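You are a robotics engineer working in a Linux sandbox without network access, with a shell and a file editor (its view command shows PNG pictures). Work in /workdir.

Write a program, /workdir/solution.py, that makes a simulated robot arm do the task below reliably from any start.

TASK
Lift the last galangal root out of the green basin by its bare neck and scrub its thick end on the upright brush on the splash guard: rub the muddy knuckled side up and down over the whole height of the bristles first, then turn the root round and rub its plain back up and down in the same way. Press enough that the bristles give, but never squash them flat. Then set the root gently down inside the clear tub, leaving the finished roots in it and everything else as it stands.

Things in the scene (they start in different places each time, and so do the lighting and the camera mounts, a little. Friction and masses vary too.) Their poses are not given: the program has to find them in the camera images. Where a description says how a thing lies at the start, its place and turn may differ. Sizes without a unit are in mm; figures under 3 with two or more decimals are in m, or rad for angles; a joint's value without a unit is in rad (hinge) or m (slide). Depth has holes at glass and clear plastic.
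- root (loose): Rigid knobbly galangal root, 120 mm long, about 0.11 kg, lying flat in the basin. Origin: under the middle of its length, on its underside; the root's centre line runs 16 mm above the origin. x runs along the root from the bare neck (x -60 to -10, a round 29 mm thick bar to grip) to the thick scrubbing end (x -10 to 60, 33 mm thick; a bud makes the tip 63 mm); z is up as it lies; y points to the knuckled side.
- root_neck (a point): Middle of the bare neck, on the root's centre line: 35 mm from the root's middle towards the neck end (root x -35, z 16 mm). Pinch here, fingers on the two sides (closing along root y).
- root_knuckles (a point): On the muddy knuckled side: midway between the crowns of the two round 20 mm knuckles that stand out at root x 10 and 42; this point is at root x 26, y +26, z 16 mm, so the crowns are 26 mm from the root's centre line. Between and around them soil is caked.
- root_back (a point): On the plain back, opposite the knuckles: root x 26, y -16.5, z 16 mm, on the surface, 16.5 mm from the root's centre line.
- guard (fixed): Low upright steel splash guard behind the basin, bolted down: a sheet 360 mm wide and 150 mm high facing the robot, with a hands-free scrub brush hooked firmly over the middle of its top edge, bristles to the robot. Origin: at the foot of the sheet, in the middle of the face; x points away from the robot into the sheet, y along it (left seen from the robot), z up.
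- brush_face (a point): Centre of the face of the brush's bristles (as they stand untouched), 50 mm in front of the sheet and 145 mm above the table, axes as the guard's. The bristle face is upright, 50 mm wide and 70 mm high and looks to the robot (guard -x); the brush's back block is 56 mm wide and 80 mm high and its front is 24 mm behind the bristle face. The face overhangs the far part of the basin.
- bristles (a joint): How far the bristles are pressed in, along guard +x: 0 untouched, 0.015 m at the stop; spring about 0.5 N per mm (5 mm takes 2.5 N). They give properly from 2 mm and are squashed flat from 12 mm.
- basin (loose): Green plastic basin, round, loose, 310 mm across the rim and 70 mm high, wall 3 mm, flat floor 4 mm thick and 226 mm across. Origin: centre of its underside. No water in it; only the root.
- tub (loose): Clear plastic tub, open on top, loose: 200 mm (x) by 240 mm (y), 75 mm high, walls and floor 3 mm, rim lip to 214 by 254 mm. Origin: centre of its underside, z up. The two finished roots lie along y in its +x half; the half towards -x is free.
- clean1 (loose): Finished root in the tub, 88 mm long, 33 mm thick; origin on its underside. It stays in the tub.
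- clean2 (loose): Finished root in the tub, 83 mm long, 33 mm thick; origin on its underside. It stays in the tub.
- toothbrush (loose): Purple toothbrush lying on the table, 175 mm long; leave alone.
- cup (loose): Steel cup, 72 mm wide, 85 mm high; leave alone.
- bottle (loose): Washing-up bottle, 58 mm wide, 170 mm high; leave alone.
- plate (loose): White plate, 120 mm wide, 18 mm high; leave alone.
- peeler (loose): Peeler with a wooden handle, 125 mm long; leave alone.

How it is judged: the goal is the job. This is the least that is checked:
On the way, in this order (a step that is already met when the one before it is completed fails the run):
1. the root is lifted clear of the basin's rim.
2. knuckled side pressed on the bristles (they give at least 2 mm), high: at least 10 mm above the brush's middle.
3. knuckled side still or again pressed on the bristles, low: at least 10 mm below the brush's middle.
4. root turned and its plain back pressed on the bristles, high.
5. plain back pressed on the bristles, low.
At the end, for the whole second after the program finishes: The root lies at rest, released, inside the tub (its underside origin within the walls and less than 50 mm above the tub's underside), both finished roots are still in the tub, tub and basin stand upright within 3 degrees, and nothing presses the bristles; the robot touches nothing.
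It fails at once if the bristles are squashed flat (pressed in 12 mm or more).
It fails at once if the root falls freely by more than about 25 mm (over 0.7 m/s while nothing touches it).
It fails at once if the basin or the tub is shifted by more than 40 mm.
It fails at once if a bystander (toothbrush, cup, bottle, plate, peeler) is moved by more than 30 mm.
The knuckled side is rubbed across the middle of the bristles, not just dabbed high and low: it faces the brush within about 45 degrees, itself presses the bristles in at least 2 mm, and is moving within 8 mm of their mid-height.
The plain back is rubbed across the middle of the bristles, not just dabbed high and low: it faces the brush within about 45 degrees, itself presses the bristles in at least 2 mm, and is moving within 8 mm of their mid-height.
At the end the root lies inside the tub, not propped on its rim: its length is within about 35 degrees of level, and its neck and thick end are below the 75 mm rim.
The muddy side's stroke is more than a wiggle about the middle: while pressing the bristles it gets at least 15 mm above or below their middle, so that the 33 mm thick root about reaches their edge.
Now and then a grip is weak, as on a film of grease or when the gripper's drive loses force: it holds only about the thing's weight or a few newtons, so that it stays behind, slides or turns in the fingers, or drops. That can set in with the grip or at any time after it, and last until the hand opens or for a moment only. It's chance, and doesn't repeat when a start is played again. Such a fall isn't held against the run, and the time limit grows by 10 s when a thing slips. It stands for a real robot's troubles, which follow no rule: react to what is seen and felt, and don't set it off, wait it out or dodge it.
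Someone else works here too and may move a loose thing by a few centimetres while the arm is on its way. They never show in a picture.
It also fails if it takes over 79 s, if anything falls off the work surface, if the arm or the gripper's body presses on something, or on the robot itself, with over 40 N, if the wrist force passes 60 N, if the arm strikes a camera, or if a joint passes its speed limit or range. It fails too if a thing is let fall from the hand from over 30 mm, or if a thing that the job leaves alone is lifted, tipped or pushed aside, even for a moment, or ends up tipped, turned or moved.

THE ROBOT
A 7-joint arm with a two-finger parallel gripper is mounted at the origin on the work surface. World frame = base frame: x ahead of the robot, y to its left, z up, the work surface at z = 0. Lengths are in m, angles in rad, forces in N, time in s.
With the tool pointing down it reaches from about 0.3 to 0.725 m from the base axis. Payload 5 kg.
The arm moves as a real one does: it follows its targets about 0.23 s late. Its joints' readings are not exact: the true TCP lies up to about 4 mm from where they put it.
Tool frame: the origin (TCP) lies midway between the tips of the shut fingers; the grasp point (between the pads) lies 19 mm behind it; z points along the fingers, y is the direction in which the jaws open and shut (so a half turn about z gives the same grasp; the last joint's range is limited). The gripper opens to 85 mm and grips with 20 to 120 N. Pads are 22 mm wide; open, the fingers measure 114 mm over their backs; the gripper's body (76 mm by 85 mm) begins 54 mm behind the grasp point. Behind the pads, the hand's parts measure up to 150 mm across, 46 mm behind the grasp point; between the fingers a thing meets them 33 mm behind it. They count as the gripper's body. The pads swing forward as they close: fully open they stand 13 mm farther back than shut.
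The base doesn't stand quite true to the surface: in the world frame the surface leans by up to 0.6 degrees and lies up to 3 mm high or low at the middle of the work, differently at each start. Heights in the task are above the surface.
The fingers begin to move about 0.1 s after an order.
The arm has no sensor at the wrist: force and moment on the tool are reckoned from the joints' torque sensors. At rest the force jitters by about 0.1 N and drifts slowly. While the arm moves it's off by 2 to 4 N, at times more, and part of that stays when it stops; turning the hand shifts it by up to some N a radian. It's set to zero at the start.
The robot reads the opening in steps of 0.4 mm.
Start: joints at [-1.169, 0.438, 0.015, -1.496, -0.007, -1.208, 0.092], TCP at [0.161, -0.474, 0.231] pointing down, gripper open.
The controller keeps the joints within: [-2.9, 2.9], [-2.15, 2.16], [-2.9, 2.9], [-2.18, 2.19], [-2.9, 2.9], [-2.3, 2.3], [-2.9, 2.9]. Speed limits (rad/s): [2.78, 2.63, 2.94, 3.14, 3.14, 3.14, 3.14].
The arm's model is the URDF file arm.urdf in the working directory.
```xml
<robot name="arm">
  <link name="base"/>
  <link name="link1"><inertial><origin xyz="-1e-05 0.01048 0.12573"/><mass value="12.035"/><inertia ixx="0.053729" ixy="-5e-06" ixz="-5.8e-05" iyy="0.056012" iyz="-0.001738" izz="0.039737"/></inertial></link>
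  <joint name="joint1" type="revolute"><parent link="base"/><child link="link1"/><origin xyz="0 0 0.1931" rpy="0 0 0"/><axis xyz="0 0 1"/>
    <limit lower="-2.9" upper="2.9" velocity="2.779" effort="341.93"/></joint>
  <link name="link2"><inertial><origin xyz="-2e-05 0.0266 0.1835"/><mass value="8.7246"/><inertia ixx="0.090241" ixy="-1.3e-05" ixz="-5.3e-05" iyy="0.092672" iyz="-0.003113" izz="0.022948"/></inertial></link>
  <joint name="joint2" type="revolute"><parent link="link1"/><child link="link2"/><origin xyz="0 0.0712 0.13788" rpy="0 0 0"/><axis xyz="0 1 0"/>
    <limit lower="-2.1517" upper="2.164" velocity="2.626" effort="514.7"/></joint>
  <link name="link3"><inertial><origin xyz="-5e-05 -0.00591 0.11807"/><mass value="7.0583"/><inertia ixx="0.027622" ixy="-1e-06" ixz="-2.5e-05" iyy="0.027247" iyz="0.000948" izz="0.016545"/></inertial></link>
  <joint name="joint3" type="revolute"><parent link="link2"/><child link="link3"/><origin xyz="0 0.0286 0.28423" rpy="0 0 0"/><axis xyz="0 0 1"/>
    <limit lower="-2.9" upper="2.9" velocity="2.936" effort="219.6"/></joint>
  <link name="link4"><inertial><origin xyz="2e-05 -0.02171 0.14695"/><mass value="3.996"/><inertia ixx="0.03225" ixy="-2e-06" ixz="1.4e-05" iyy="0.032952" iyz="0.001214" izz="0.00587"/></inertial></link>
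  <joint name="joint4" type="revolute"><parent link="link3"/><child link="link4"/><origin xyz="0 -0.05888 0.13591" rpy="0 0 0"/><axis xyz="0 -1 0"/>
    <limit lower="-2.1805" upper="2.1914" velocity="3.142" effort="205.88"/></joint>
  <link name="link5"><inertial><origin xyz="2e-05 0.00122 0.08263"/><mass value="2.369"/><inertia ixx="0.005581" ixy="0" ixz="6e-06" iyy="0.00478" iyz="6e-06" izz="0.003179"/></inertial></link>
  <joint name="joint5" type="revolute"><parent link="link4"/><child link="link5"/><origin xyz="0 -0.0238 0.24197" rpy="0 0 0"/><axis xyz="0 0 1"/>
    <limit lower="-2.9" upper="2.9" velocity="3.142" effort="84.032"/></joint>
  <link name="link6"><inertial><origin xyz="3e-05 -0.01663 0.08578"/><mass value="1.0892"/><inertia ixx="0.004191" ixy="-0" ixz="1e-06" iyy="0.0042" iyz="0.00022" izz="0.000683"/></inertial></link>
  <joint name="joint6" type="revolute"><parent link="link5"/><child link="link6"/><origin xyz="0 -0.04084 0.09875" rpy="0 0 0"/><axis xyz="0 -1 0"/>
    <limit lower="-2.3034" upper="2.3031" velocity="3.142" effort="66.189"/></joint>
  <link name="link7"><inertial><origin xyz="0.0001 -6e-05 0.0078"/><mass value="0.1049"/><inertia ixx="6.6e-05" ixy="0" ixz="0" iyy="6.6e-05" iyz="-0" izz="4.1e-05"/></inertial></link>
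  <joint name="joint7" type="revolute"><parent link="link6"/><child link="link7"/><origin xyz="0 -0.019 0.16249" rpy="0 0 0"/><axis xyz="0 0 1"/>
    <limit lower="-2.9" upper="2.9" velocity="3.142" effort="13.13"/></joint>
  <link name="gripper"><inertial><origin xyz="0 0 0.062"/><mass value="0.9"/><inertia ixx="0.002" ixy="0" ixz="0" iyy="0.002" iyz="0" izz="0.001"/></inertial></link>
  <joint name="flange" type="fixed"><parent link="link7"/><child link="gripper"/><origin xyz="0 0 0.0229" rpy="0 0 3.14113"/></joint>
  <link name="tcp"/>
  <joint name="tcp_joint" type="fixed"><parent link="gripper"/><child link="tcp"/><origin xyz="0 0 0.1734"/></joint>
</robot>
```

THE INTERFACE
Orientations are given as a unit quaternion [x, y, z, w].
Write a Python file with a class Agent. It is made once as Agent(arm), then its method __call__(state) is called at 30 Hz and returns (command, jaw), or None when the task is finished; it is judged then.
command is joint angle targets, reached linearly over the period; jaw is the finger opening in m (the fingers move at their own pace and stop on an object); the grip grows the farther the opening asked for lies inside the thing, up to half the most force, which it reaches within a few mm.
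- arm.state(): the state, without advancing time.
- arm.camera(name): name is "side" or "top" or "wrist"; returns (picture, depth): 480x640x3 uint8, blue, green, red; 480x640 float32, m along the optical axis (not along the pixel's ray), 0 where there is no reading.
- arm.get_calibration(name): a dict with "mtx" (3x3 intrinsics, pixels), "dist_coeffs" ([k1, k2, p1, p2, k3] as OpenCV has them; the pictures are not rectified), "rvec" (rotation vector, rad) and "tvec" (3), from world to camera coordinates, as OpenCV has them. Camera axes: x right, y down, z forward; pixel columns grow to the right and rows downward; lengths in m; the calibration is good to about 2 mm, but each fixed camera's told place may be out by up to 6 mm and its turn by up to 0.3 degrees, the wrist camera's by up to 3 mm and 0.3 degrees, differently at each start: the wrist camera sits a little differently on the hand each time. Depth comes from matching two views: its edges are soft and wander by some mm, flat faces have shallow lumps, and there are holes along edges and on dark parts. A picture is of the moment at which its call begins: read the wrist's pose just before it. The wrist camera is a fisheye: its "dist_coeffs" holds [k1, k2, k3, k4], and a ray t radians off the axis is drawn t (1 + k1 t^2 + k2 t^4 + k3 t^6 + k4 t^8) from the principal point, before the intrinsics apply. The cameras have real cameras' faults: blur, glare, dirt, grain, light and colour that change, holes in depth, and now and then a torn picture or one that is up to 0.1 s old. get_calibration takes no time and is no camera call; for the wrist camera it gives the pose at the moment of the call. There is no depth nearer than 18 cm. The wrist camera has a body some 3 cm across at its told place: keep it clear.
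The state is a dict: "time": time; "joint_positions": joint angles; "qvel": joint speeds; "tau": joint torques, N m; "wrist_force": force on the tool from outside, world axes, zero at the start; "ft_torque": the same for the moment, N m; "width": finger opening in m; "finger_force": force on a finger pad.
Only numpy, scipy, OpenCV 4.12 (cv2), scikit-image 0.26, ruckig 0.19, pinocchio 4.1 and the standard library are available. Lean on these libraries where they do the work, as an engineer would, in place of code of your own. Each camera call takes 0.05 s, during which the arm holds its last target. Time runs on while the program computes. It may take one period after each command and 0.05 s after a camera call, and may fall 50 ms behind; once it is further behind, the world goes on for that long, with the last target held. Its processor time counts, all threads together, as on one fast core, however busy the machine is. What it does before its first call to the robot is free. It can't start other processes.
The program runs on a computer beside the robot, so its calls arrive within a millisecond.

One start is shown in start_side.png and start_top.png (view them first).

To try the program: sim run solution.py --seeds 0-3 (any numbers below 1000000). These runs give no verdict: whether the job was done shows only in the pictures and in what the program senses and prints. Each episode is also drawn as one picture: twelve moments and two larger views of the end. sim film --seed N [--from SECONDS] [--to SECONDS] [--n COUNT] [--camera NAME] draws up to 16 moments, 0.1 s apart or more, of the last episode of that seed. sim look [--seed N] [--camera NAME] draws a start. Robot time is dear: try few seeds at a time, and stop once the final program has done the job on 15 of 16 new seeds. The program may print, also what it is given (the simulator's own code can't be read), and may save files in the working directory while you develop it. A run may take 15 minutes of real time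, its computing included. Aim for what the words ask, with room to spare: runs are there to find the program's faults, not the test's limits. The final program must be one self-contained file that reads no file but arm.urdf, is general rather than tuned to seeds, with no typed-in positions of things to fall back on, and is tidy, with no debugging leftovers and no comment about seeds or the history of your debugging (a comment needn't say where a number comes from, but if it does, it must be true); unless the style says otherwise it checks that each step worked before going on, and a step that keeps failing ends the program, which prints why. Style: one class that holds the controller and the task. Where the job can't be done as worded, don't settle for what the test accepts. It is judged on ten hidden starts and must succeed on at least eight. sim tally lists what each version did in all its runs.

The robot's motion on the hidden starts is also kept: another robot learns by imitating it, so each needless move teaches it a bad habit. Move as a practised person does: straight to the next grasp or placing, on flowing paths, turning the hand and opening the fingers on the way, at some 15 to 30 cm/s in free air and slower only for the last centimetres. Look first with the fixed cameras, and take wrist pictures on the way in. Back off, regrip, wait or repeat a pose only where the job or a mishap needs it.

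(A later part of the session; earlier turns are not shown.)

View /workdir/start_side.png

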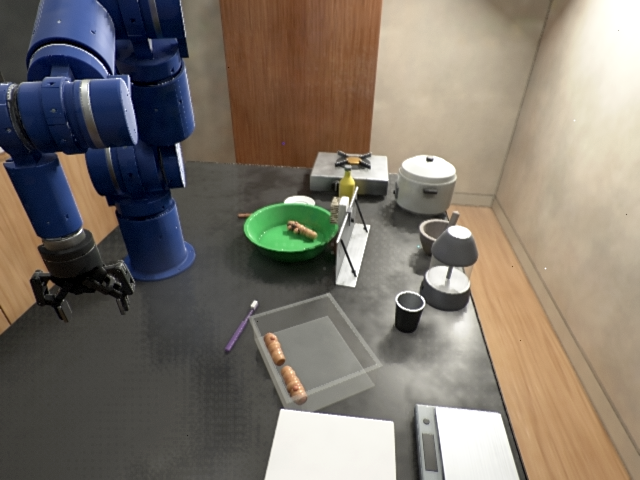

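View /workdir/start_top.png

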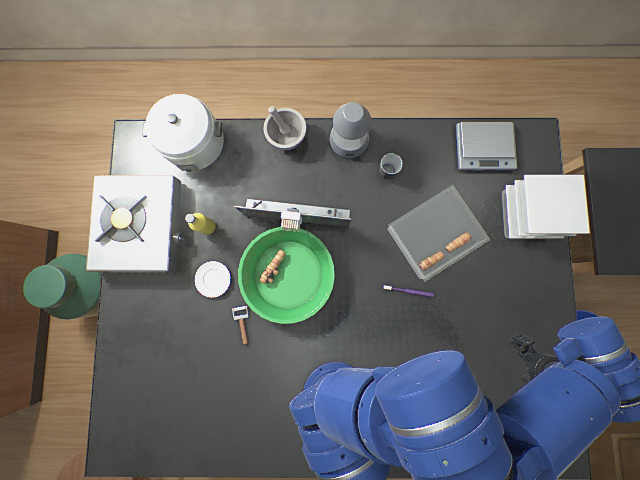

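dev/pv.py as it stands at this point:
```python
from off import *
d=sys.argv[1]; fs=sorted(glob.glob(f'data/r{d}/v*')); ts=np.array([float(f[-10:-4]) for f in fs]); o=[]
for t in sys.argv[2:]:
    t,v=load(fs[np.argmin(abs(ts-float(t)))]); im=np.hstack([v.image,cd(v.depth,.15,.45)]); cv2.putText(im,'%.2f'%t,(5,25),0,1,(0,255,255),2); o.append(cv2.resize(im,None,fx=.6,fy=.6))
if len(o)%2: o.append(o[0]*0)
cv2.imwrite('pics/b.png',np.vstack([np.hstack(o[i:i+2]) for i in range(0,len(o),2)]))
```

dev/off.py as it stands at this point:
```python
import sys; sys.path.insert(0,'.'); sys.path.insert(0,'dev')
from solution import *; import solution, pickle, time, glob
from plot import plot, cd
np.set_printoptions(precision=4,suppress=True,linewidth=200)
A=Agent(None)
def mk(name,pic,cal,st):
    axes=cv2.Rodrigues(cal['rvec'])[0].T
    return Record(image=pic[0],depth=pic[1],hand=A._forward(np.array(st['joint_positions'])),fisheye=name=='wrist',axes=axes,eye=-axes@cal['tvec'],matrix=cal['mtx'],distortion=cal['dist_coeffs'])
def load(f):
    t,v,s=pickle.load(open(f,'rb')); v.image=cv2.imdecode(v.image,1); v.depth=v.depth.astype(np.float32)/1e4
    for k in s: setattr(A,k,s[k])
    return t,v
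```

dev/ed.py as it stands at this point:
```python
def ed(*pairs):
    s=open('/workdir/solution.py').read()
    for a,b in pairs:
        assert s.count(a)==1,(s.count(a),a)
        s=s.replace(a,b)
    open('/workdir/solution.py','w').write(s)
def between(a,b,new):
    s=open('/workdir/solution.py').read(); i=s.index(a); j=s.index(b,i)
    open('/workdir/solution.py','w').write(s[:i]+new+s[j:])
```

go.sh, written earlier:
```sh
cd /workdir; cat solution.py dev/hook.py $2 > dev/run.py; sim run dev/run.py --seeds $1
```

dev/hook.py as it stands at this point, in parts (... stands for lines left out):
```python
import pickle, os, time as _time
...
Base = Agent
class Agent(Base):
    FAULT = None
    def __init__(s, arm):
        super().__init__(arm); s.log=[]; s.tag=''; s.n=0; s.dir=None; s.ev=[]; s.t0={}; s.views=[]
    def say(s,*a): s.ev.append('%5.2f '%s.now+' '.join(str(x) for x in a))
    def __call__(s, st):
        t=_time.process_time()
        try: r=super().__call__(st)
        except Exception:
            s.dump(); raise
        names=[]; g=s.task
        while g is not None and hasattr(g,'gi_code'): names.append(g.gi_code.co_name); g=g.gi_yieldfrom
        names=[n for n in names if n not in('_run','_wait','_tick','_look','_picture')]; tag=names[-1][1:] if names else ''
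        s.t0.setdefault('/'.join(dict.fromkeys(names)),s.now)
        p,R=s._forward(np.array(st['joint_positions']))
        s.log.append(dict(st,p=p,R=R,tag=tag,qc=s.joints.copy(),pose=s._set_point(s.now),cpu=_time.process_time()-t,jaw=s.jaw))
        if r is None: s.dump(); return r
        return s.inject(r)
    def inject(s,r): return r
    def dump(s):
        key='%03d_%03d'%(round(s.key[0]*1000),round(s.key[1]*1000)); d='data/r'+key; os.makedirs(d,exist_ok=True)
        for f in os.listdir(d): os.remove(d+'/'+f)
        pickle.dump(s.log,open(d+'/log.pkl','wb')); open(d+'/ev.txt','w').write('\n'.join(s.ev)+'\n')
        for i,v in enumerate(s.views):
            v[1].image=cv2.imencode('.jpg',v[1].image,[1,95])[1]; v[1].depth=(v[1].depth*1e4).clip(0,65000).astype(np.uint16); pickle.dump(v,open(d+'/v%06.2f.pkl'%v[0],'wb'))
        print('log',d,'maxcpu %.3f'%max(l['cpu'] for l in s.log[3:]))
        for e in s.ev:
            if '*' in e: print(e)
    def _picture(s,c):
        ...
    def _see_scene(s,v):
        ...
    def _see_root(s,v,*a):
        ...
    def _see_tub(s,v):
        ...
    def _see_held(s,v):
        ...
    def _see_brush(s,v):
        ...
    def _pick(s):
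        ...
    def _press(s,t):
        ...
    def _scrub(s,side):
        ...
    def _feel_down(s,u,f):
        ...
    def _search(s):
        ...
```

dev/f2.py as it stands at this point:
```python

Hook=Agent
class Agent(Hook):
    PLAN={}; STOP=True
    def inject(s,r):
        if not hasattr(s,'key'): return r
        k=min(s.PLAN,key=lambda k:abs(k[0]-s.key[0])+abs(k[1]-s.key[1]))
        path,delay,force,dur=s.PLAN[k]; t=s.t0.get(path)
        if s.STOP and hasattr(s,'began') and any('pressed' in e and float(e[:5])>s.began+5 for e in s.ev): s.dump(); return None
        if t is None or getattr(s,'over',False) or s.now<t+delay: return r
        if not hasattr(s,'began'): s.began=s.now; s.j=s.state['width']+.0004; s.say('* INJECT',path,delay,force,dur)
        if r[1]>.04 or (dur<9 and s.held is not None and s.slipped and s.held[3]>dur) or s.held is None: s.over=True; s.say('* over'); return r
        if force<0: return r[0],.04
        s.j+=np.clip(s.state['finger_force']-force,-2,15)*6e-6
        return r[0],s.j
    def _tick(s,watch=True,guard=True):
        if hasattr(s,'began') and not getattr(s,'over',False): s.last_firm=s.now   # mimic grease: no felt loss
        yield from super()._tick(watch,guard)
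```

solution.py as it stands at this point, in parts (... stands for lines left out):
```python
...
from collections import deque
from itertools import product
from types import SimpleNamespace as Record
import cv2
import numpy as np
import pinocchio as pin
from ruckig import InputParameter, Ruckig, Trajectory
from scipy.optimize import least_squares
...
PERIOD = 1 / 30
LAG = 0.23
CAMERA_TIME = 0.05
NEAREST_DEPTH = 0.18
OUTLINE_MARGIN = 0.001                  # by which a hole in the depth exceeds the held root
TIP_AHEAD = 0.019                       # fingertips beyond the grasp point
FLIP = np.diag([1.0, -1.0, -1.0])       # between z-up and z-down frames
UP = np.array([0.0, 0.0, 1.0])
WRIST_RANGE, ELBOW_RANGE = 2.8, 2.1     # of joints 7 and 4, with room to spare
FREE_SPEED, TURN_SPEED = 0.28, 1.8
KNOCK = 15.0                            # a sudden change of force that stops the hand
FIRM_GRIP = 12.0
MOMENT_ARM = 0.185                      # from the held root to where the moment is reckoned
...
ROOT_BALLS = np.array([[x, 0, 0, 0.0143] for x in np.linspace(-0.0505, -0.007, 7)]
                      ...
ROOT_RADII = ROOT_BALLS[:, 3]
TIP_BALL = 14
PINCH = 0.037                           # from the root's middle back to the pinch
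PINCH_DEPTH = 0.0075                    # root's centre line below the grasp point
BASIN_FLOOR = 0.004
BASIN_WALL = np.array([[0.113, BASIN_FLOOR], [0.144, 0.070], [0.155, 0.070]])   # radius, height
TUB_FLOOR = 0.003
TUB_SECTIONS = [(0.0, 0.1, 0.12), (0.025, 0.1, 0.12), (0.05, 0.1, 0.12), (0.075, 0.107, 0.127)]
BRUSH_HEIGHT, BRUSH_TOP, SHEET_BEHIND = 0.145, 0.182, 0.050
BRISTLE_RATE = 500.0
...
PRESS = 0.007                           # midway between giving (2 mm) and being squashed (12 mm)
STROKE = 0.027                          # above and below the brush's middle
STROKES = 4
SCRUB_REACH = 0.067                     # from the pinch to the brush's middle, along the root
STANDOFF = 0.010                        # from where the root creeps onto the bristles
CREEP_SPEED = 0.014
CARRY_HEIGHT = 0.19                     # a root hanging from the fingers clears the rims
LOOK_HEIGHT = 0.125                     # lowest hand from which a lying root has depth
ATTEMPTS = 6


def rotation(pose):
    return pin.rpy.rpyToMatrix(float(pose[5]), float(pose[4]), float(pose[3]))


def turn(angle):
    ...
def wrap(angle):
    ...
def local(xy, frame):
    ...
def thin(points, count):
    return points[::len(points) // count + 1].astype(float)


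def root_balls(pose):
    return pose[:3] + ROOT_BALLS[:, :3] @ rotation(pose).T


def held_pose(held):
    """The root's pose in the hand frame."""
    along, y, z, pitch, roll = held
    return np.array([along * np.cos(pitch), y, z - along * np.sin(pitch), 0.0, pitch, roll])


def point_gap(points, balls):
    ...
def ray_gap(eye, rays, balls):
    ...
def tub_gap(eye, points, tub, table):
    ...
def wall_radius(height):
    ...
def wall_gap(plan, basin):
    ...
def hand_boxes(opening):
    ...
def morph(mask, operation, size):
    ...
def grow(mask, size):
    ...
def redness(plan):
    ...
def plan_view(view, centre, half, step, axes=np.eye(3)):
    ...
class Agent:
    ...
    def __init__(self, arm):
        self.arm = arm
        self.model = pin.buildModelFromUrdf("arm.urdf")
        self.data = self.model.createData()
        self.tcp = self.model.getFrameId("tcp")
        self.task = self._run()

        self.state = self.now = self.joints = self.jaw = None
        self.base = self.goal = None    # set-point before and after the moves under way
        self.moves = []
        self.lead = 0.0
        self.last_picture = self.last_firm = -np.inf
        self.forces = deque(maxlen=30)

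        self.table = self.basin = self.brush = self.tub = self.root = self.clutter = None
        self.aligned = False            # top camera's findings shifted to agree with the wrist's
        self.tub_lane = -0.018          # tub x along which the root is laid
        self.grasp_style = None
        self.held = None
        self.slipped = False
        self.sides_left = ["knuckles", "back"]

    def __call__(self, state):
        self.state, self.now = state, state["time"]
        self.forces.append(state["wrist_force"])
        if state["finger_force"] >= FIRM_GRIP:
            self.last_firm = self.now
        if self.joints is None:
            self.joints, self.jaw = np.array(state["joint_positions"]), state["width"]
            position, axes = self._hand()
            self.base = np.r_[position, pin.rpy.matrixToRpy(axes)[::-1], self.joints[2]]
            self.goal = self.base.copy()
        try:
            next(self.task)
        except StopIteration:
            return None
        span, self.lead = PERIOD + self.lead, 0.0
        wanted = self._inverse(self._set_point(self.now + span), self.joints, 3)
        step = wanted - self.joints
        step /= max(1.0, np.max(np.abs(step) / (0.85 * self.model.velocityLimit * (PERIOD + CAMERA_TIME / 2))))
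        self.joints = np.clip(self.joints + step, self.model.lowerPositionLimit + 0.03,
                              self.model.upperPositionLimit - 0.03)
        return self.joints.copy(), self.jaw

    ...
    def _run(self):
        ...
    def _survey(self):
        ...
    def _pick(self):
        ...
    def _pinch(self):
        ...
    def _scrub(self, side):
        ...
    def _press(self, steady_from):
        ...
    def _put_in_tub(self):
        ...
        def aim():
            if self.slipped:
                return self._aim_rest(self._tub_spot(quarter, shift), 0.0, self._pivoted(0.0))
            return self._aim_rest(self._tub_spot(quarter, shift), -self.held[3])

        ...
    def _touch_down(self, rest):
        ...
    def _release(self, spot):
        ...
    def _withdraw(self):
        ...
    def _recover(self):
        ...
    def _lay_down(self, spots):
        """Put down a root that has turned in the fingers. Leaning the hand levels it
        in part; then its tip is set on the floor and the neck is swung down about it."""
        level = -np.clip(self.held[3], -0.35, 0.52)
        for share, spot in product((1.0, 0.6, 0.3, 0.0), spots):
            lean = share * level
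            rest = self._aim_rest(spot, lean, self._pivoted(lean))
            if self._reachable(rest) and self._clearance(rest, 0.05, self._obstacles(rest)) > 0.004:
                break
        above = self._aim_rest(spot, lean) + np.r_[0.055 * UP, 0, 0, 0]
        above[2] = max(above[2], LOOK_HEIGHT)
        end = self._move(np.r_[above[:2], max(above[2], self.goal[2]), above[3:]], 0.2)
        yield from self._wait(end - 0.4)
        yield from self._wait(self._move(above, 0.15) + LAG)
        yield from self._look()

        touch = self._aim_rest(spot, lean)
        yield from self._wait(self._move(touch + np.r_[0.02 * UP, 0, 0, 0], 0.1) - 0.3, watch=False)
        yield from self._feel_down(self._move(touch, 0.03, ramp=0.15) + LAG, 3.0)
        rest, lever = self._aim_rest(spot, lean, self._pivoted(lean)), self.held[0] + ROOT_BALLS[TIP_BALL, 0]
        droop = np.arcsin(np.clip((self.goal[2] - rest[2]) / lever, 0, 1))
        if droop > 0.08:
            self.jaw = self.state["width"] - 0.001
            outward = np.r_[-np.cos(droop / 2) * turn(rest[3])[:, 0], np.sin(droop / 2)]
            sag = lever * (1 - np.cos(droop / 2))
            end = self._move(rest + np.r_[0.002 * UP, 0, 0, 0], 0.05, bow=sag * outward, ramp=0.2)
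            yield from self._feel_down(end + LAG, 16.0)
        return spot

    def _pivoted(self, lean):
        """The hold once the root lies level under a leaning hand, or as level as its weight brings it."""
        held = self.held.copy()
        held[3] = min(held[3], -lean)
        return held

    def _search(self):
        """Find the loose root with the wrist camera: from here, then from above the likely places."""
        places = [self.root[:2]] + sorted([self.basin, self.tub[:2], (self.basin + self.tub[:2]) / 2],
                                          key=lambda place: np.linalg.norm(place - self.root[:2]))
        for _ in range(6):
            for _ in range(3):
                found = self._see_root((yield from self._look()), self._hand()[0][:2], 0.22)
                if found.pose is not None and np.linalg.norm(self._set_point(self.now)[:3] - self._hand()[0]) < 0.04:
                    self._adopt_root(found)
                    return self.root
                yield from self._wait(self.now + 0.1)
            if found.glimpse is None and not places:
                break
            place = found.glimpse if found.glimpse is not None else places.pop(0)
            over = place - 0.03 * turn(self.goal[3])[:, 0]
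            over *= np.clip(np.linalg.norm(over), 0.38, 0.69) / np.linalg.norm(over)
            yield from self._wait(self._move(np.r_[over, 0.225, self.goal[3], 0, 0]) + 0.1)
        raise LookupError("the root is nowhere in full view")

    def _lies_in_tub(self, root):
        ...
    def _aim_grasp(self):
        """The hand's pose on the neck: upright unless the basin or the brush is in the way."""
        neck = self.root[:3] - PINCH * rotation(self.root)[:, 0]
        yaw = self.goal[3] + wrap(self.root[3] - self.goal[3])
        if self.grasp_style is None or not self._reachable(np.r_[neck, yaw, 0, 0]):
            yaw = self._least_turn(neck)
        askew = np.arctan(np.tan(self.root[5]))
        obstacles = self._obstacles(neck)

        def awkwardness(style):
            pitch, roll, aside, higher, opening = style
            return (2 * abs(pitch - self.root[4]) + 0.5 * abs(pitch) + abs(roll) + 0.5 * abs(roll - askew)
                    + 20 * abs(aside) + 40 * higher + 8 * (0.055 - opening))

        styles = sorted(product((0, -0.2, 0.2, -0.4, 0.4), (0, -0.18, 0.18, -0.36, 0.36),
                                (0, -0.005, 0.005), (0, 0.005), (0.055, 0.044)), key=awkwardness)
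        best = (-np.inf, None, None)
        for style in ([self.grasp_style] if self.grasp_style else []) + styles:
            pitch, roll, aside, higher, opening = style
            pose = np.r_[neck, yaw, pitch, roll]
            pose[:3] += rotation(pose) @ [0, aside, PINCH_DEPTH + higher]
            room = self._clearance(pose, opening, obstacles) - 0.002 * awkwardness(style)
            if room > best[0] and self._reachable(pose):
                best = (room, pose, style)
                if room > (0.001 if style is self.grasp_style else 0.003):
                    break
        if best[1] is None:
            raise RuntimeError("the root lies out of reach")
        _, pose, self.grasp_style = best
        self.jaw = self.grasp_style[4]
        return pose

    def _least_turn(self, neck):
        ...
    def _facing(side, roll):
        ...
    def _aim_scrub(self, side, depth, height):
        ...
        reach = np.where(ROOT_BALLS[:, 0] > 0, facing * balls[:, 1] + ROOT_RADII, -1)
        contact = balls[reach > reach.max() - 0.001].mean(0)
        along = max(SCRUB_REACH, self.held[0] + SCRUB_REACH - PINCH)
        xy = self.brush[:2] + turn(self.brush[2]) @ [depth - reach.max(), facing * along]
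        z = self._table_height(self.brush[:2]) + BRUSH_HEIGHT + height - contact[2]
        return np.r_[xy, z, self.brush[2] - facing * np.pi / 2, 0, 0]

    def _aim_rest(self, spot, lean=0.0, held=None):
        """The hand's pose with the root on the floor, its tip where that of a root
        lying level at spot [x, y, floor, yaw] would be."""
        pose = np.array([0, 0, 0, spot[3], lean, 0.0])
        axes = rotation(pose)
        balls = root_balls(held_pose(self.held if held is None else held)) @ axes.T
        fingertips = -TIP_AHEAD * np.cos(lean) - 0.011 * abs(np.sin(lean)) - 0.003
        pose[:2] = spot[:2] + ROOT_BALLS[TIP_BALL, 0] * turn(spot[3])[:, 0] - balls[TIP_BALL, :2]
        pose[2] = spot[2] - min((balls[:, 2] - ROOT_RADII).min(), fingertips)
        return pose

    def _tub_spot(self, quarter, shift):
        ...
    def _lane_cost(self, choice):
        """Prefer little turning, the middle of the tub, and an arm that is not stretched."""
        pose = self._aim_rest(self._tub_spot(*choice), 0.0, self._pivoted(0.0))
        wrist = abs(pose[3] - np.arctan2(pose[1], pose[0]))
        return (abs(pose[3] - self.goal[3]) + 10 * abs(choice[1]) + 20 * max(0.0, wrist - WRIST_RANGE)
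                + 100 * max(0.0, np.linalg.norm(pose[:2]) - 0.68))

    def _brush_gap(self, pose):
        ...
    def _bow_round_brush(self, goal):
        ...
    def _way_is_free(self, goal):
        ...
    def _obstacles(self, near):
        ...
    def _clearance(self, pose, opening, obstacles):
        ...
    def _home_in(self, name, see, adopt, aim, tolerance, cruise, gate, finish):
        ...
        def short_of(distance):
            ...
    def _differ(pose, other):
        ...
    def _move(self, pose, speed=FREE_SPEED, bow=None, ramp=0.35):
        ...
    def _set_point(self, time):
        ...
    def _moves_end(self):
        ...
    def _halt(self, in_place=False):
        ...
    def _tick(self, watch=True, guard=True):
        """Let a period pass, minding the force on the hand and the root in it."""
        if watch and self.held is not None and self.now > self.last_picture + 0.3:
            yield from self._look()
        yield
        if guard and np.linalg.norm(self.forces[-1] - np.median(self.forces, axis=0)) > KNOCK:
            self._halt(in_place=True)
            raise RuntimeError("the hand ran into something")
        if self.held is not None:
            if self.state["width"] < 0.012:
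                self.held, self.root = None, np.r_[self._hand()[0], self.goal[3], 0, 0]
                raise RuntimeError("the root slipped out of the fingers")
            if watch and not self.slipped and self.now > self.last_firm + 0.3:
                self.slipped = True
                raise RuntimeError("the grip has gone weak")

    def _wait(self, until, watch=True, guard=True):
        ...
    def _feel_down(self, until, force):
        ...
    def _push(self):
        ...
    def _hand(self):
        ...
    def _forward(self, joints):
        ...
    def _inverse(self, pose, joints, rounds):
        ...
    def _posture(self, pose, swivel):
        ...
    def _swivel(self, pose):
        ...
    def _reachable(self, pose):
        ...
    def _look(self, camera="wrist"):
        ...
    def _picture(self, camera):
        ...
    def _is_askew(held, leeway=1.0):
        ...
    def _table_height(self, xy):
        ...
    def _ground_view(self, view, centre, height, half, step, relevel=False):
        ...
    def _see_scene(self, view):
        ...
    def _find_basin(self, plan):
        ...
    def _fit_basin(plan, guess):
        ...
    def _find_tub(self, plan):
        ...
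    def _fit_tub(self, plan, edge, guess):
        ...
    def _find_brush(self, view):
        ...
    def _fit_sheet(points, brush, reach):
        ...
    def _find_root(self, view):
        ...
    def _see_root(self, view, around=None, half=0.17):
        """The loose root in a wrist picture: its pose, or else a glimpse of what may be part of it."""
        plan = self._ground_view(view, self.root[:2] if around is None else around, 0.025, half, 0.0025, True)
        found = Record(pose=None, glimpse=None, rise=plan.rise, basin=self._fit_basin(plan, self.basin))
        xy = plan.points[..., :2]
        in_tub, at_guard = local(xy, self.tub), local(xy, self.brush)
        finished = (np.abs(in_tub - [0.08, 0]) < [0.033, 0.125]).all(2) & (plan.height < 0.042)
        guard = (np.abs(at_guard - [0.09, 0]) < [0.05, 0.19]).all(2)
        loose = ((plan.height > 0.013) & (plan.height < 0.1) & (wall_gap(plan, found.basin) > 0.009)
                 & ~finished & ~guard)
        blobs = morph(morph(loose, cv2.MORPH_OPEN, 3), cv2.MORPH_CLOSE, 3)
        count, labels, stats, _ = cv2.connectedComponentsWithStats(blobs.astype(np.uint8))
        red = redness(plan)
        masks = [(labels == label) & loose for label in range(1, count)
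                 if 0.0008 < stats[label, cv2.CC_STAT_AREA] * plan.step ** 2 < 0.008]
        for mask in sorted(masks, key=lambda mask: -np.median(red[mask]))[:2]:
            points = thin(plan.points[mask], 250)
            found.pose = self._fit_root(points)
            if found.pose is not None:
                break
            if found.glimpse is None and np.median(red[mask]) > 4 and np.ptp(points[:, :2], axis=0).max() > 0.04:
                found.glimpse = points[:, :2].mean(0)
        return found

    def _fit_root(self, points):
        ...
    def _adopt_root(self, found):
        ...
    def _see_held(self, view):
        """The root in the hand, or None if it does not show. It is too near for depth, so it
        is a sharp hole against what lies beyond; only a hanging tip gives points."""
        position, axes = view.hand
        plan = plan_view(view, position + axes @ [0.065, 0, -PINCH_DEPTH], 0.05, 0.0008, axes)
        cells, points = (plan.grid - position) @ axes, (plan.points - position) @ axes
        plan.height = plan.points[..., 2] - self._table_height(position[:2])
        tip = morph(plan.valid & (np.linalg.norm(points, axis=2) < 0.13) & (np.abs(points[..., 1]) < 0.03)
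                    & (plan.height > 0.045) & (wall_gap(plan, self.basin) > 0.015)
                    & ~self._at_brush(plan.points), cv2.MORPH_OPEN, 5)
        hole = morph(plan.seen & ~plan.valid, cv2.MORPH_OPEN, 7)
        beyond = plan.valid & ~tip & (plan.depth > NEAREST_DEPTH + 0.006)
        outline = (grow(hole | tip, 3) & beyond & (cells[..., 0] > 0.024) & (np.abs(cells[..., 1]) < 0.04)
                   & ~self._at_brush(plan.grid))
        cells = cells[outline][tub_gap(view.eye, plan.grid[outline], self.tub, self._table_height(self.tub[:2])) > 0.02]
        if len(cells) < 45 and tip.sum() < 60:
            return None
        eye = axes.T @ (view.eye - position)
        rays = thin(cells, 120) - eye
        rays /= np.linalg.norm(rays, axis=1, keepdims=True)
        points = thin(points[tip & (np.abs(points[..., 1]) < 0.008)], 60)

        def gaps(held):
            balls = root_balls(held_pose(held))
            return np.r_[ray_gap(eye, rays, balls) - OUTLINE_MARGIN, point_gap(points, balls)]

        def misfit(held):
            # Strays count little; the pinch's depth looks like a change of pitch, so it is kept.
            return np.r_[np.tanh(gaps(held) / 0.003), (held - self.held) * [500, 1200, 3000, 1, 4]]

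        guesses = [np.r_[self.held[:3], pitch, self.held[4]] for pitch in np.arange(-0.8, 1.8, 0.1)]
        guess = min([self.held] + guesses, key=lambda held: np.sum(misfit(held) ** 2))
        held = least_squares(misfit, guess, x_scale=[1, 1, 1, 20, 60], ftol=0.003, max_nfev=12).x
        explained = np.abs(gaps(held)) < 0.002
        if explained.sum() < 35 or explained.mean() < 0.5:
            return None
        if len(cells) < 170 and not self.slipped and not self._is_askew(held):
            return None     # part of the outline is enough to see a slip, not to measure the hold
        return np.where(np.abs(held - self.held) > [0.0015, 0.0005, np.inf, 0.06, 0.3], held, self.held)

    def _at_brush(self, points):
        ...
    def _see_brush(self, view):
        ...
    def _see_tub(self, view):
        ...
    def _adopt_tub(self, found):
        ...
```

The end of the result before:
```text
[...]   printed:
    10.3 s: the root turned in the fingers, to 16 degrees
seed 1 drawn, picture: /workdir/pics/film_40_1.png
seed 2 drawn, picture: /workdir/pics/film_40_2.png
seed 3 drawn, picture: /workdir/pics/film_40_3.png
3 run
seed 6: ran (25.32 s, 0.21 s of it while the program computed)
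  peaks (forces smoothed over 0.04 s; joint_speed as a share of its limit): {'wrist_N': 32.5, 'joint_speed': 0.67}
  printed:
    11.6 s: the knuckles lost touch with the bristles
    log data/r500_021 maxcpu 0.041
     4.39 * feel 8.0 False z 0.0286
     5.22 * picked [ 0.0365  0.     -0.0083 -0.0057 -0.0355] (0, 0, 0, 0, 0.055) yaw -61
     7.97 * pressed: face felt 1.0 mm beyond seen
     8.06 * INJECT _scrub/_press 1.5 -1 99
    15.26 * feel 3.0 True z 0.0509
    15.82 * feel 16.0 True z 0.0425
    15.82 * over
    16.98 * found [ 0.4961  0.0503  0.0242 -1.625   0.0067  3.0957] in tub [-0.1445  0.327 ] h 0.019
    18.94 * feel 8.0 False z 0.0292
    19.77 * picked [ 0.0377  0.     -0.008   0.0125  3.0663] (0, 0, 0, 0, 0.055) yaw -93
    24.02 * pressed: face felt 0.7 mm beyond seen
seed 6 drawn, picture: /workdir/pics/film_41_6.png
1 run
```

```bash
cd /workdir; sim film --seed 1 --from 5.5 --to 8.9 --n 8; sim film --seed 1 --from 5.5 --to 8.9 --n 8 --camera wrist; sim film --seed 3 --from 10 --to 14.1 --n 12 --camera wrist; sim film --seed 2 --from 6 --to 15 --n 16 --camera wrist; grep -A40 INJECT data/r530_061/ev.txt
```

```text
picture: /workdir/pics/part_0_1.png
picture: /workdir/pics/part_1_1.png
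picture: /workdir/pics/part_2_3.png
picture: /workdir/pics/part_3_2.png
 5.28 * INJECT _scrub 0.0 1.6 99
 5.67 held z=0.114 [0. 0. 0. 0. 0.]
 6.05 held z=0.178 [ 0.002  -0.0008  0.      0.912   0.    ]
 6.13 held z=0.180 [ 0.0025 -0.0011  0.      1.4068  0.    ]
 6.55 held z=0.182 None
 6.73 held z=0.179 None
 7.15 held z=0.181 None
 7.57 held z=0.180 None
 7.98 held z=0.181 None
 8.40 held z=0.153 None
 8.62 held z=0.150 None
10.25 * feel 3.0 False z 0.0948
12.25 * feel 16.0 False z 0.0306
12.25 * over
13.93 root z=0.143 None None [0.5217 0.0585] rise 0.0003
14.12 root z=0.141 None None [0.5218 0.0583] rise 0.0003
14.30 root z=0.140 None None [0.5217 0.0584] rise 0.0003
15.38 root z=0.221 None None [0.5216 0.0581] rise 0.0002
15.57 root z=0.223 None None [0.5216 0.0581] rise 0.0002
15.75 root z=0.224 None None [0.5216 0.0582] rise 0.0002
16.10 root z=0.225 None None [0.5216 0.058 ] rise 0.0002
16.32 root z=0.225 None None [0.5215 0.0581] rise 0.0002
16.53 root z=0.225 None None [0.5215 0.0582] rise 0.0001
18.08 root z=0.227 None None [0.5206 0.0566] rise 0.0000
18.30 root z=0.227 None None [0.5206 0.0566] rise 0.0000
18.52 root z=0.226 None None [0.5206 0.0566] rise 0.0000
20.03 root z=0.224 None None [0.5206 0.0566] rise 0.0001
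20.25 root z=0.225 None None [0.5206 0.0566] rise 0.0001
20.43 root z=0.225 None None [0.5206 0.0566] rise 0.0001
```

View /workdir/pics/part_0_1.png

View /workdir/pics/part_2_3.png

```bash
cd /workdir; python dev/pv.py 530_061 6.13 6.73 7.98 8.62 14.3 15.75
```

View /workdir/pics/b.png

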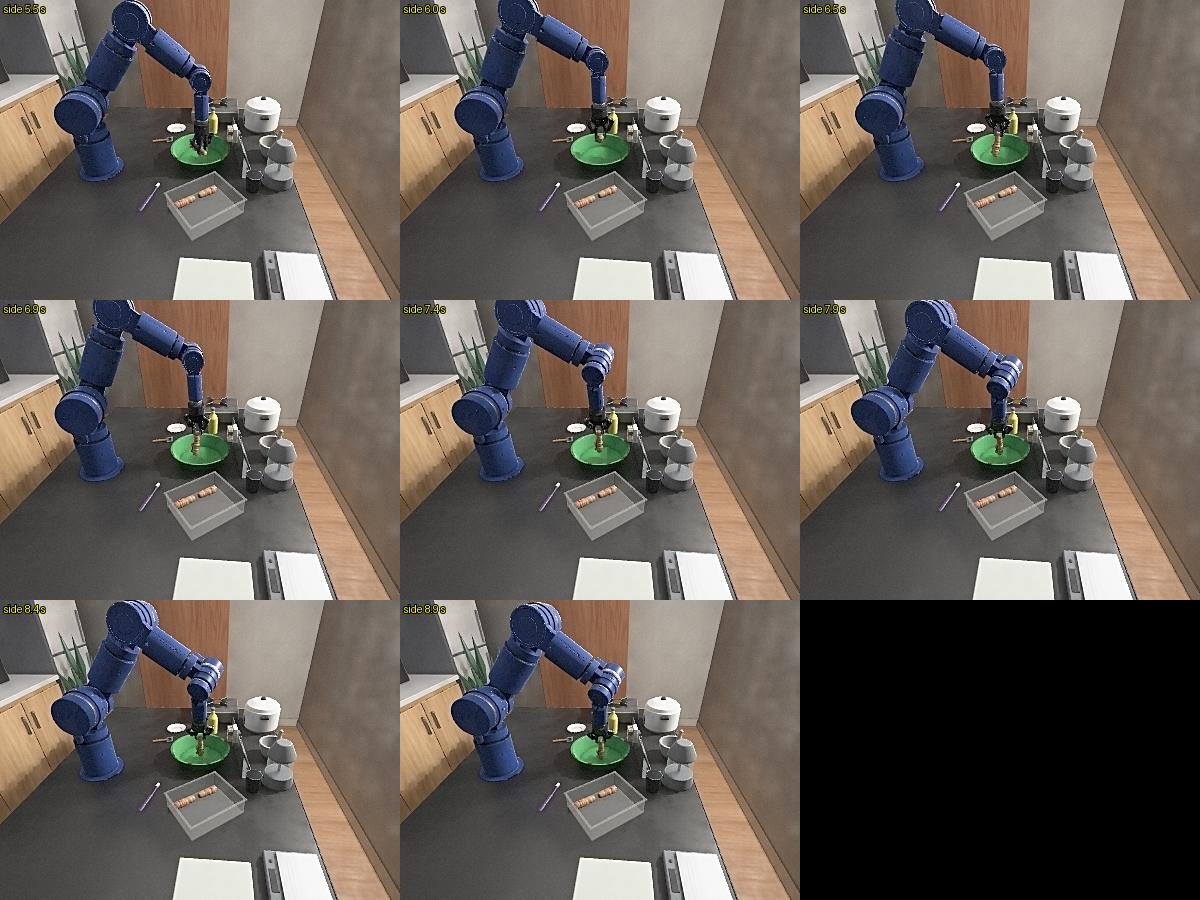

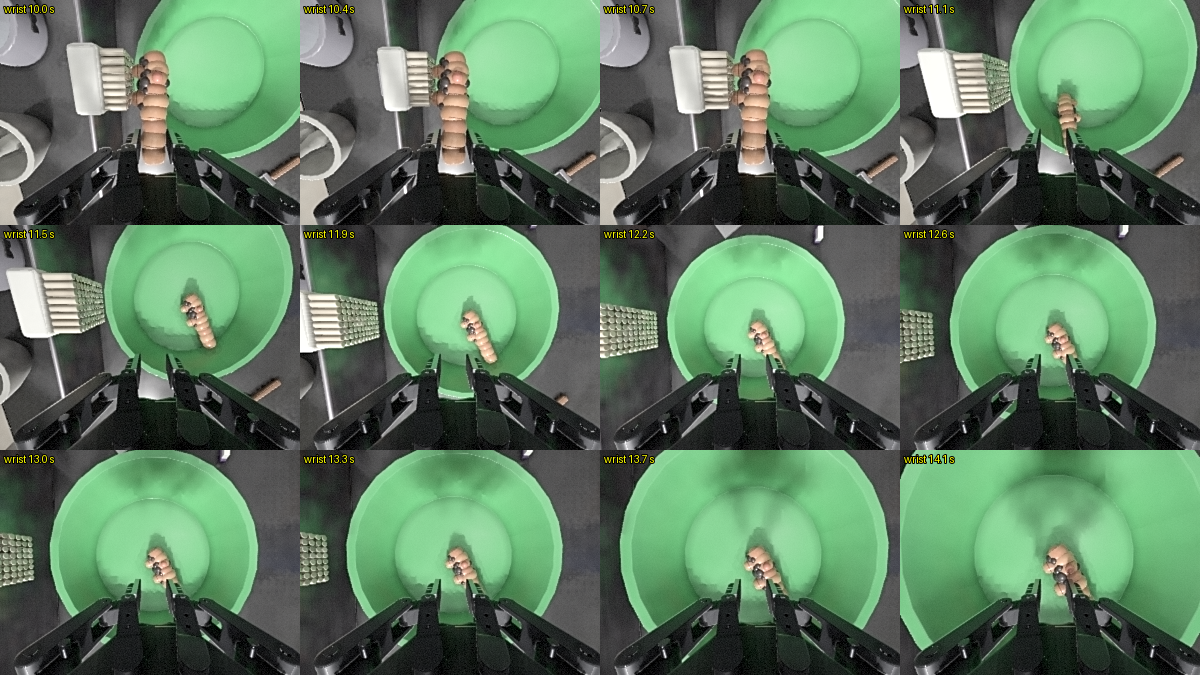

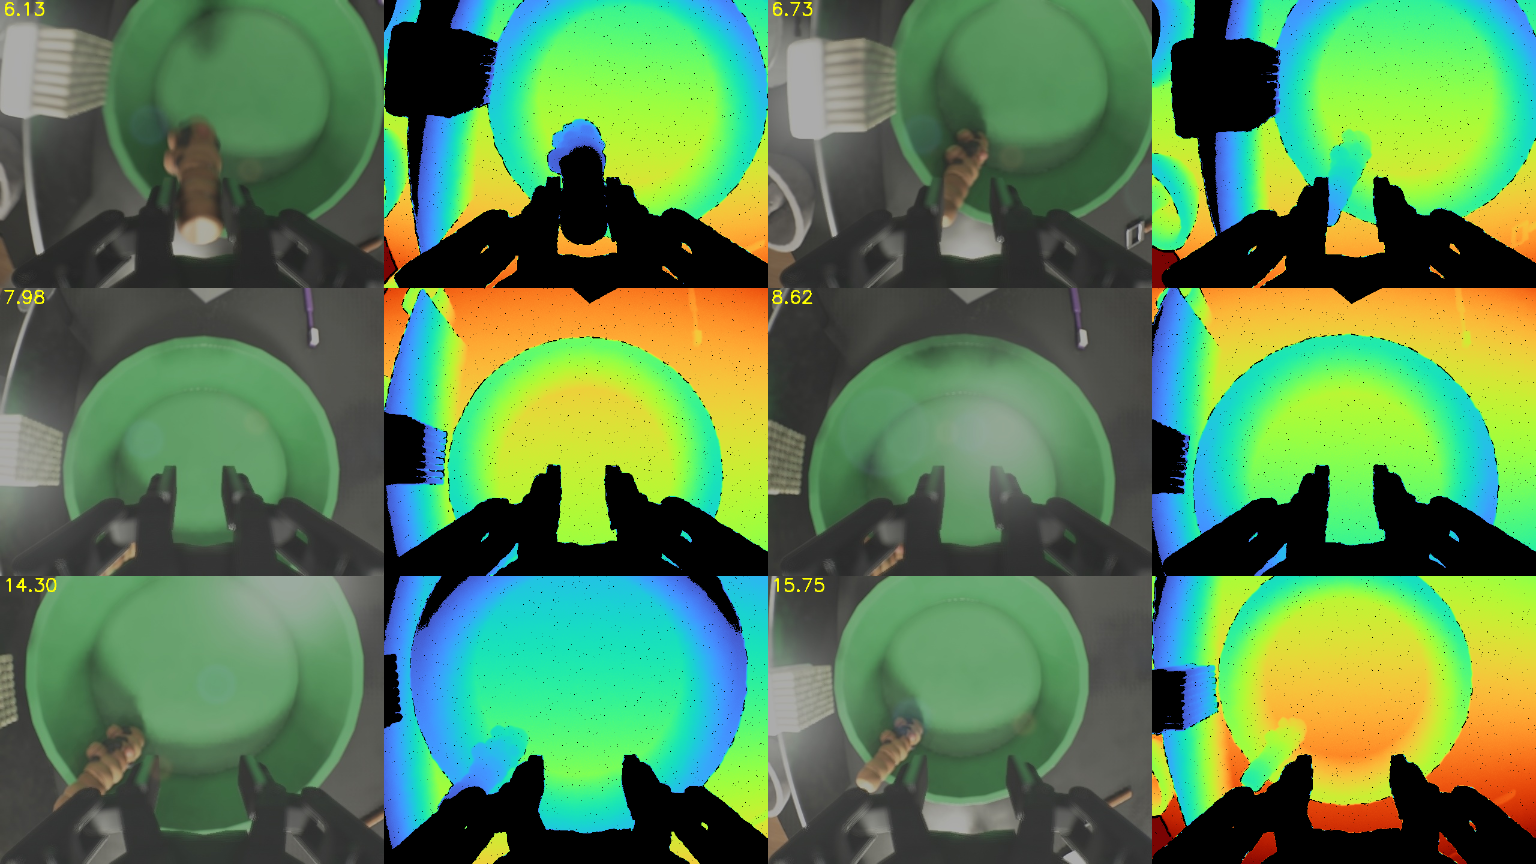

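```bash
cd /workdir; python - <<'E'
s=open('dev/hook.py').read()
s=s.replace("        return s.inject(r)\n","        if len(s.log)%60==0 or (len(s.log)>5 and np.linalg.norm(st['wrist_force'])>16): s.dump(True)\n        return s.inject(r)\n")
s=s.replace("def dump(s):","def dump(s,quiet=False):").replace("        for f in os.listdir(d): os.remove(d+'/'+f)\n","        if not s.dir:\n            for f in os.listdir(d): os.remove(d+'/'+f)\n        s.dir=d\n")
s=s.replace("        print('log',d","        s.views=[]\n        if quiet: return\n        print('log',d")
s=s.replace("if len(s.log)%60==0 or","if len(s.log)%10==0 or")
s=s.replace("pickle.dump(s.log,open(d+'/log.pkl','wb'));","(not quiet or np.linalg.norm(s.state['wrist_force'])>16) and pickle.dump(s.log,open(d+'/log.pkl','wb'));")
open('dev/hook.py','w').write(s)
E
cp -r data/r530_061 data/rlean; sh dev/go.sh 1 dev/fb.py; grep -A40 INJECT data/r496_128/ev.txt; python dev/pv.py 496_128 6.1 6.8 8 8.6; cat > dev/t16.py <<'E'
from off import *
f=A._fit_root
def spy(p):
    m=p.mean(0); ax=np.linalg.svd(p-m)[2][0]; print(len(p),ax,np.ptp((p-m)@ax),p[:,2].max()); return f(p)
A._fit_root=spy
for t in ('014.30','015.75','016.53'):
    t,v=load(f'data/rlean/v{t}.pkl'); r=A._see_root(v,v.hand[0][:2],.22); print(r)
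E
python dev/t16.py
```

View /workdir/pics/b.png

```text
seed 1: stopped at 8.91 s: the force at the wrist passed 60 N (8.91 s, 0.2 s of it while the program computed)
  peaks (forces smoothed over 0.04 s; joint_speed as a share of its limit): {'wrist_N': 61.58, 'joint_speed': 0.63}
  printed:
    6.1 s: the root turned in the fingers, to 89 degrees
seed 1 drawn, picture: /workdir/pics/film_42_1.png
1 run
 5.25 * INJECT _scrub 0.0 1.4 1.0
 5.63 held z=0.113 [0.     0.0006 0.     0.     0.    ]
 6.05 held z=0.169 [0.0032 0.     0.     0.8601 0.    ]
 6.13 held z=0.171 [0.     0.     0.     1.5656 0.    ]
 6.13 * over
 6.38 held z=0.173 None
 6.80 held z=0.173 None
 7.22 held z=0.174 None
 7.63 held z=0.173 None
 8.05 held z=0.158 None
 8.17 held z=0.157 None
 8.87 * feel 3.0 True z 0.1324
 8.90 * feel 16.0 True z 0.1311
206 [0.4304 0.2708 0.8611] 0.0958529681808714 0.09992314549030973
namespace(pose=None, glimpse=None, rise=np.float64(0.00040349899959660294), basin=array([0.5218, 0.0584]))
196 [0.3976 0.2949 0.8689] 0.09671312003482843 0.10041780387896218
namespace(pose=None, glimpse=None, rise=np.float64(0.00022465577474899243), basin=array([0.5217, 0.0581]))
196 [0.3804 0.311  0.871 ] 0.09531609081648519 0.10088900295959682
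namespace(pose=None, glimpse=None, rise=np.float64(0.00019527092174949118), basin=array([0.5213, 0.0582]))
```

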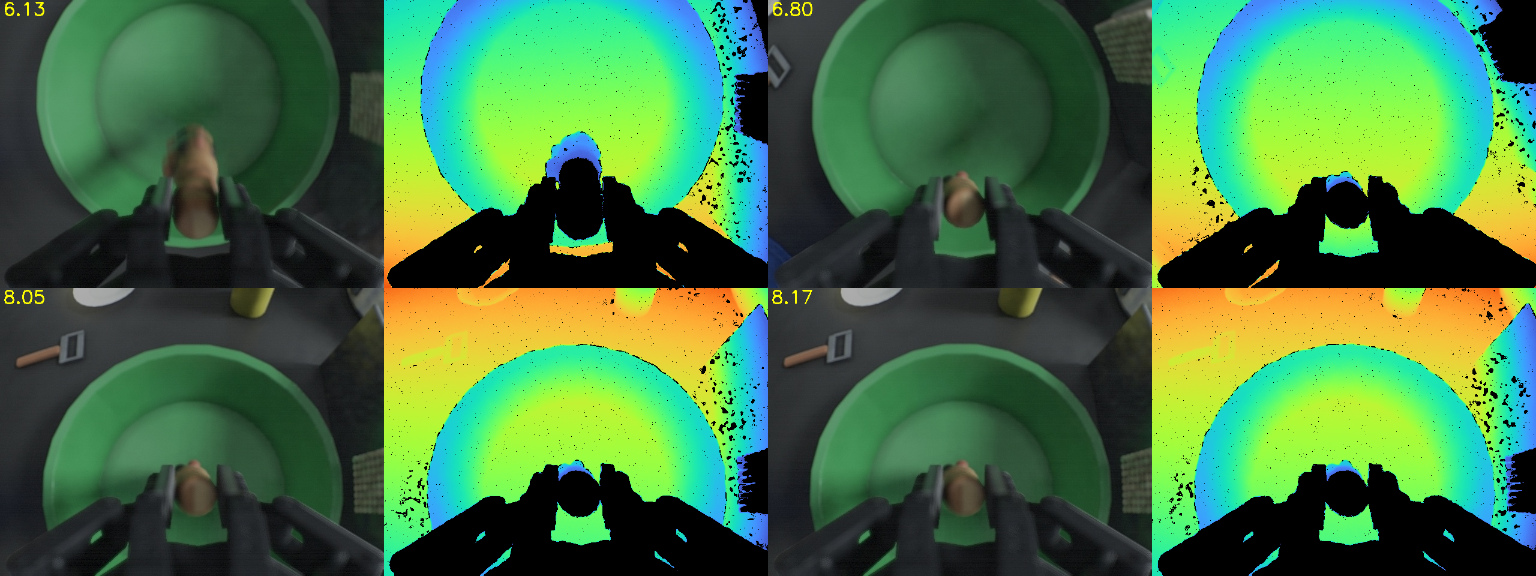

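```bash
cd /workdir; cat > dev/e9.py <<'E'
from ed import *
between("        level = -np.clip(self.held[3]","    def _pivoted",'''        level = -np.clip(self.held[3], -0.35, MOST_LEAN)
        for share, spot in product((1.0, 0.6, 0.3, 0.0), spots):
            lean = share * level
            rest = self._aim_rest(spot, lean, 0.0)
            if self._reachable(rest) and self._clearance(rest, 0.05, self._obstacles(rest)) > 0.004:
                break
        above = self._aim_rest(spot, lean) + np.r_[0.055 * UP, 0, 0, 0]
        above[2] = max(above[2], self._table_height(spot[:2]) + 0.15)
        end = self._move(np.r_[above[:2], max(above[2], self.goal[2]), above[3:]], 0.2)
        yield from self._wait(end - 0.4)
        yield from self._wait(self._move(above, 0.15) + LAG)
        yield from self._look()

        # A steep root may also have slid down the fingers, so its tip is felt for from higher up.
        touch = self._aim_rest(spot, lean)
        doubt = 0.032 if self.held[3] > 0.7 else 0.012
        yield from self._wait(self._move(touch + np.r_[doubt * UP, 0, 0, 0], 0.1), watch=False)
        yield from self._feel_down(self._move(touch, 0.015, ramp=0.15) + LAG, 2.5)
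        yield from self._swing_down(self._aim_rest(spot, lean, 0.0)[2] + 0.002)
        return spot

    def _swing_down(self, height):
        """With the root's tip on the floor, bring the hand down to a height on an arc about it."""
        if self.goal[2] - height < 0.006:
            return
        self.jaw, deadline = self.state["width"] - 0.001, self.now + 1.0
        while self.now < deadline and self.state["finger_force"] > 2 * FIRM_GRIP:
            self.jaw += 0.0001      # ease the grip, so that the root can pivot
            yield from self._tick(watch=False, guard=False)
        backward = np.r_[-turn(self.goal[3])[:, 0], 0]
        for _ in range(3):
            drop = self.goal[2] - height
            lever = max(drop, self.held[0] + ROOT_BALLS[TIP_BALL, 0])
            droop = np.arcsin(drop / lever)
            chord = lever * (1 - np.cos(droop)) * backward - drop * UP
            bow = 1.3 * lever * (1 - np.cos(droop / 2)) * (np.cos(droop / 2) * backward + np.sin(droop / 2) * UP)
            end = self._move(self.goal[:6] + np.r_[chord, 0, 0, 0], 0.05, bow=bow, ramp=0.2)
            if not (yield from self._feel_down(end + LAG, 15.0)) or self.goal[2] - height < 0.015:
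                return
            self._move(self.goal[:6] + np.r_[0.008 * backward + 0.002 * UP, 0, 0, 0], 0.05)
            yield from self._wait(self.now + 0.5, watch=False, guard=False)
        raise RuntimeError("the root will not lie down")

''')
between("    def _pivoted","    def _search","")
ed(("""    def _aim_rest(self, spot, lean=0.0, held=None):
        \"\"\"The hand's pose with the root on the floor, its tip where that of a root
        lying level at spot [x, y, floor, yaw] would be.\"\"\"
""","""    def _aim_rest(self, spot, lean, droop=np.pi / 2):
        \"\"\"The leaning hand's pose with the root on the floor, drooping no more than droop, its tip
        where that of a root lying level at spot [x, y, floor, yaw] would be.\"\"\"
        held = self.held.copy()
        held[3] = min(held[3], droop - lean)
"""),
("held_pose(self.held if held is None else held)","held_pose(held)"),
("self._tub_spot(quarter, shift), 0.0, self._pivoted(0.0))","self._tub_spot(quarter, shift), 0.0, 0.0)"),
("self._tub_spot(*choice), 0.0, self._pivoted(0.0))","self._tub_spot(*choice), 0.0, 0.0)"),
("ATTEMPTS = 6","MOST_LEAN = 0.52                        # of the hand, to level a root that has turned in it\nATTEMPTS = 6"),
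("""            self.last_firm = self.now
""","""            self.last_firm = self.now
        if state["finger_force"] > 0.3:
            self.last_touch = self.now
"""),
("self.last_picture = self.last_firm = -np.inf","self.last_picture = self.last_firm = self.last_touch = -np.inf"),
("""if self.state["width"] < 0.012:""","""if self.state["width"] < 0.012 or self.now > self.last_touch + 0.25:"""),
("""        outline = (grow(hole""","""        if beyond[(np.abs(cells[..., 0] - 0.06) < 0.025) & (np.abs(cells[..., 1]) < 0.008)].mean() > 0.9 and tip.sum() < 300:
            return np.r_[self.held[:3], np.pi / 2 + MOST_LEAN, self.held[4]]    # hanging, hidden behind its own neck
        outline = (grow(hole"""),
("""        guard = (np.abs(at_guard - [0.09, 0]) < [0.05, 0.19]).all(2)
""","""        guard = ((np.abs(at_guard - [0.09, 0]) < [0.05, 0.19]).all(2)
                 | (np.abs(at_guard - [0.02, 0]) < [0.028, 0.036]).all(2) & (plan.height > 0.095))
"""),
("(plan.height < 0.1) & (wall_gap","(plan.height < 0.135) & (wall_gap"),
("""            if found.glimpse is None and np.median(red[mask]) > 4 and np.ptp(points[:, :2], axis=0).max() > 0.04:
                found.glimpse = points[:, :2].mean(0)
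""","""            middle = points[:, :2].mean(0)
            likely = np.median(red[mask]) > 4 or np.linalg.norm(middle - found.basin) < BASIN_WALL[1, 0]
            if found.glimpse is None and likely:
                found.glimpse = middle
"""),
("""        if best[1] is None:
            raise RuntimeError("the root lies out of reach")
""","""        if best[0] < -0.008:
            raise LookupError("the root lies where the hand cannot get at it")
"""),
)
E
cd dev; python e9.py; cd ..; python dev/t16.py; sed -i 's/s.last_firm=s.now /s.last_firm=s.now /' dev/f2.py;  sh dev/go.sh 1-3 dev/fb.py
```

```text
215 [0.4476 0.2571 0.8565] 0.10587523349344997 0.10787378410797419
namespace(pose=array([ 0.6166,  0.1319,  0.0594, -2.528 ,  1.0671,  0.0421]), glimpse=None, rise=np.float64(0.00040349899959660294), basin=array([0.5218, 0.0584]))
205 [0.3963 0.3376 0.8538] 0.12549060453041477 0.12564570511432727
namespace(pose=array([ 0.617 ,  0.1321,  0.0602, -2.5312,  1.0611, -0.0035]), glimpse=None, rise=np.float64(0.00022465577474899243), basin=array([0.5217, 0.0581]))
209 [0.4209 0.3465 0.8383] 0.1215313345222144 0.11891159804087748
namespace(pose=array([ 0.6168,  0.1322,  0.0601, -2.5485,  1.0547, -0.009 ]), glimpse=None, rise=np.float64(0.00019527092174949118), basin=array([0.5213, 0.0582]))
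seed 1: ran (24.85 s, 0.2 s of it while the program computed)
  peaks (forces smoothed over 0.04 s; joint_speed as a share of its limit): {'wrist_N': 26.37, 'joint_speed': 0.64}
  printed:
    6.1 s: the root turned in the fingers, to 89 degrees
    log data/r496_128 maxcpu 0.042
     4.42 * feel 8.0 False z 0.0294
     5.25 * picked [ 0.0371  0.     -0.0082 -0.0126 -0.0118] (0, 0, 0, 0, 0.055) yaw 131
     5.25 * INJECT _scrub 0.0 1.4 1.0
     6.13 * over
     9.78 * feel 2.5 True z 0.1319
    14.65 * feel 15.0 False z 0.0320
    16.50 * found [ 0.499   0.1167  0.0203  1.6916 -0.0089 -0.0246] in tub [ 0.3213 -0.1795] h 0.019
    18.47 * feel 8.0 False z 0.0295
    19.30 * picked [ 0.0376  0.     -0.0082 -0.0075 -0.0174] (0, 0, 0, 0, 0.055) yaw 97
    23.55 * pressed: face felt 0.9 mm beyond seen
seed 2: ran (17.64 s, 0.19 s of it while the program computed)
  peaks (forces smoothed over 0.04 s; joint_speed as a share of its limit): {'wrist_N': 7.2, 'joint_speed': 0.65}
  printed:
    6.1 s: the root turned in the fingers, to 75 degrees
    6.6 s: the root slipped out of the fingers
    log data/r530_061 maxcpu 0.054
     4.44 * feel 8.0 False z 0.0294
     5.28 * picked [ 0.0366  0.     -0.0083 -0.0021  0.005 ] (0, 0, 0, 0, 0.055) yaw -64
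     5.28 * INJECT _scrub 0.0 1.6 99
     6.58 * over
     7.03 * found [ 0.5695  0.0485  0.0215  1.9708 -0.0273  2.1294] in tub [-0.2721  0.3279] h 0.022
    11.07 * feel 8.0 False z 0.0293
    11.91 * picked [ 0.0372  0.     -0.0083 -0.0167 -0.0563] (0, 0, 0.005, 0, 0.055) yaw 102
    16.34 * pressed: face felt 0.5 mm beyond seen
seed 3: ran (29.66 s, 0.19 s of it while the program computed)
  peaks (forces smoothed over 0.04 s; joint_speed as a share of its limit): {'wrist_N': 8.61, 'joint_speed': 0.63}
  printed:
    10.3 s: the root turned in the fingers, to 17 degrees
    11.2 s: the root slipped out of the fingers
    16.4 s: the root could only be taken askew
    log data/r478_029 maxcpu 0.044
     4.14 * feel 8.0 False z 0.0284
     4.97 * picked [ 0.0366  0.     -0.0082 -0.0183 -0.0246] (0, 0, 0, 0, 0.055) yaw 25
     8.34 * INJECT _scrub/_press 1.2 1.5 99
     8.51 * pressed: face felt 0.2 mm beyond seen
    11.21 * over
    13.14 * found [ 0.4843  0.1186  0.0481 -1.8712  0.608  -0.4059] in tub [0.2341 0.3744] h 0.048
    15.19 * feel 8.0 False z 0.0825
    21.24 * feel 2.5 False z 0.0376
    22.69 * found [ 0.4607  0.0294  0.0188 -1.6358 -0.0065 -0.0333] in tub [0.159  0.3208] h 0.020
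    24.69 * feel 8.0 False z 0.0283
    25.52 * picked [ 0.0372  0.     -0.0081 -0.0084 -0.0558] (0, 0, 0, 0, 0.055) yaw -93
    28.36 * pressed: face felt 0.0 mm beyond seen
seed 1 drawn, picture: /workdir/pics/film_45_1.png
seed 2 drawn, picture: /workdir/pics/film_45_2.png
seed 3 drawn, picture: /workdir/pics/film_45_3.png
3 run
```

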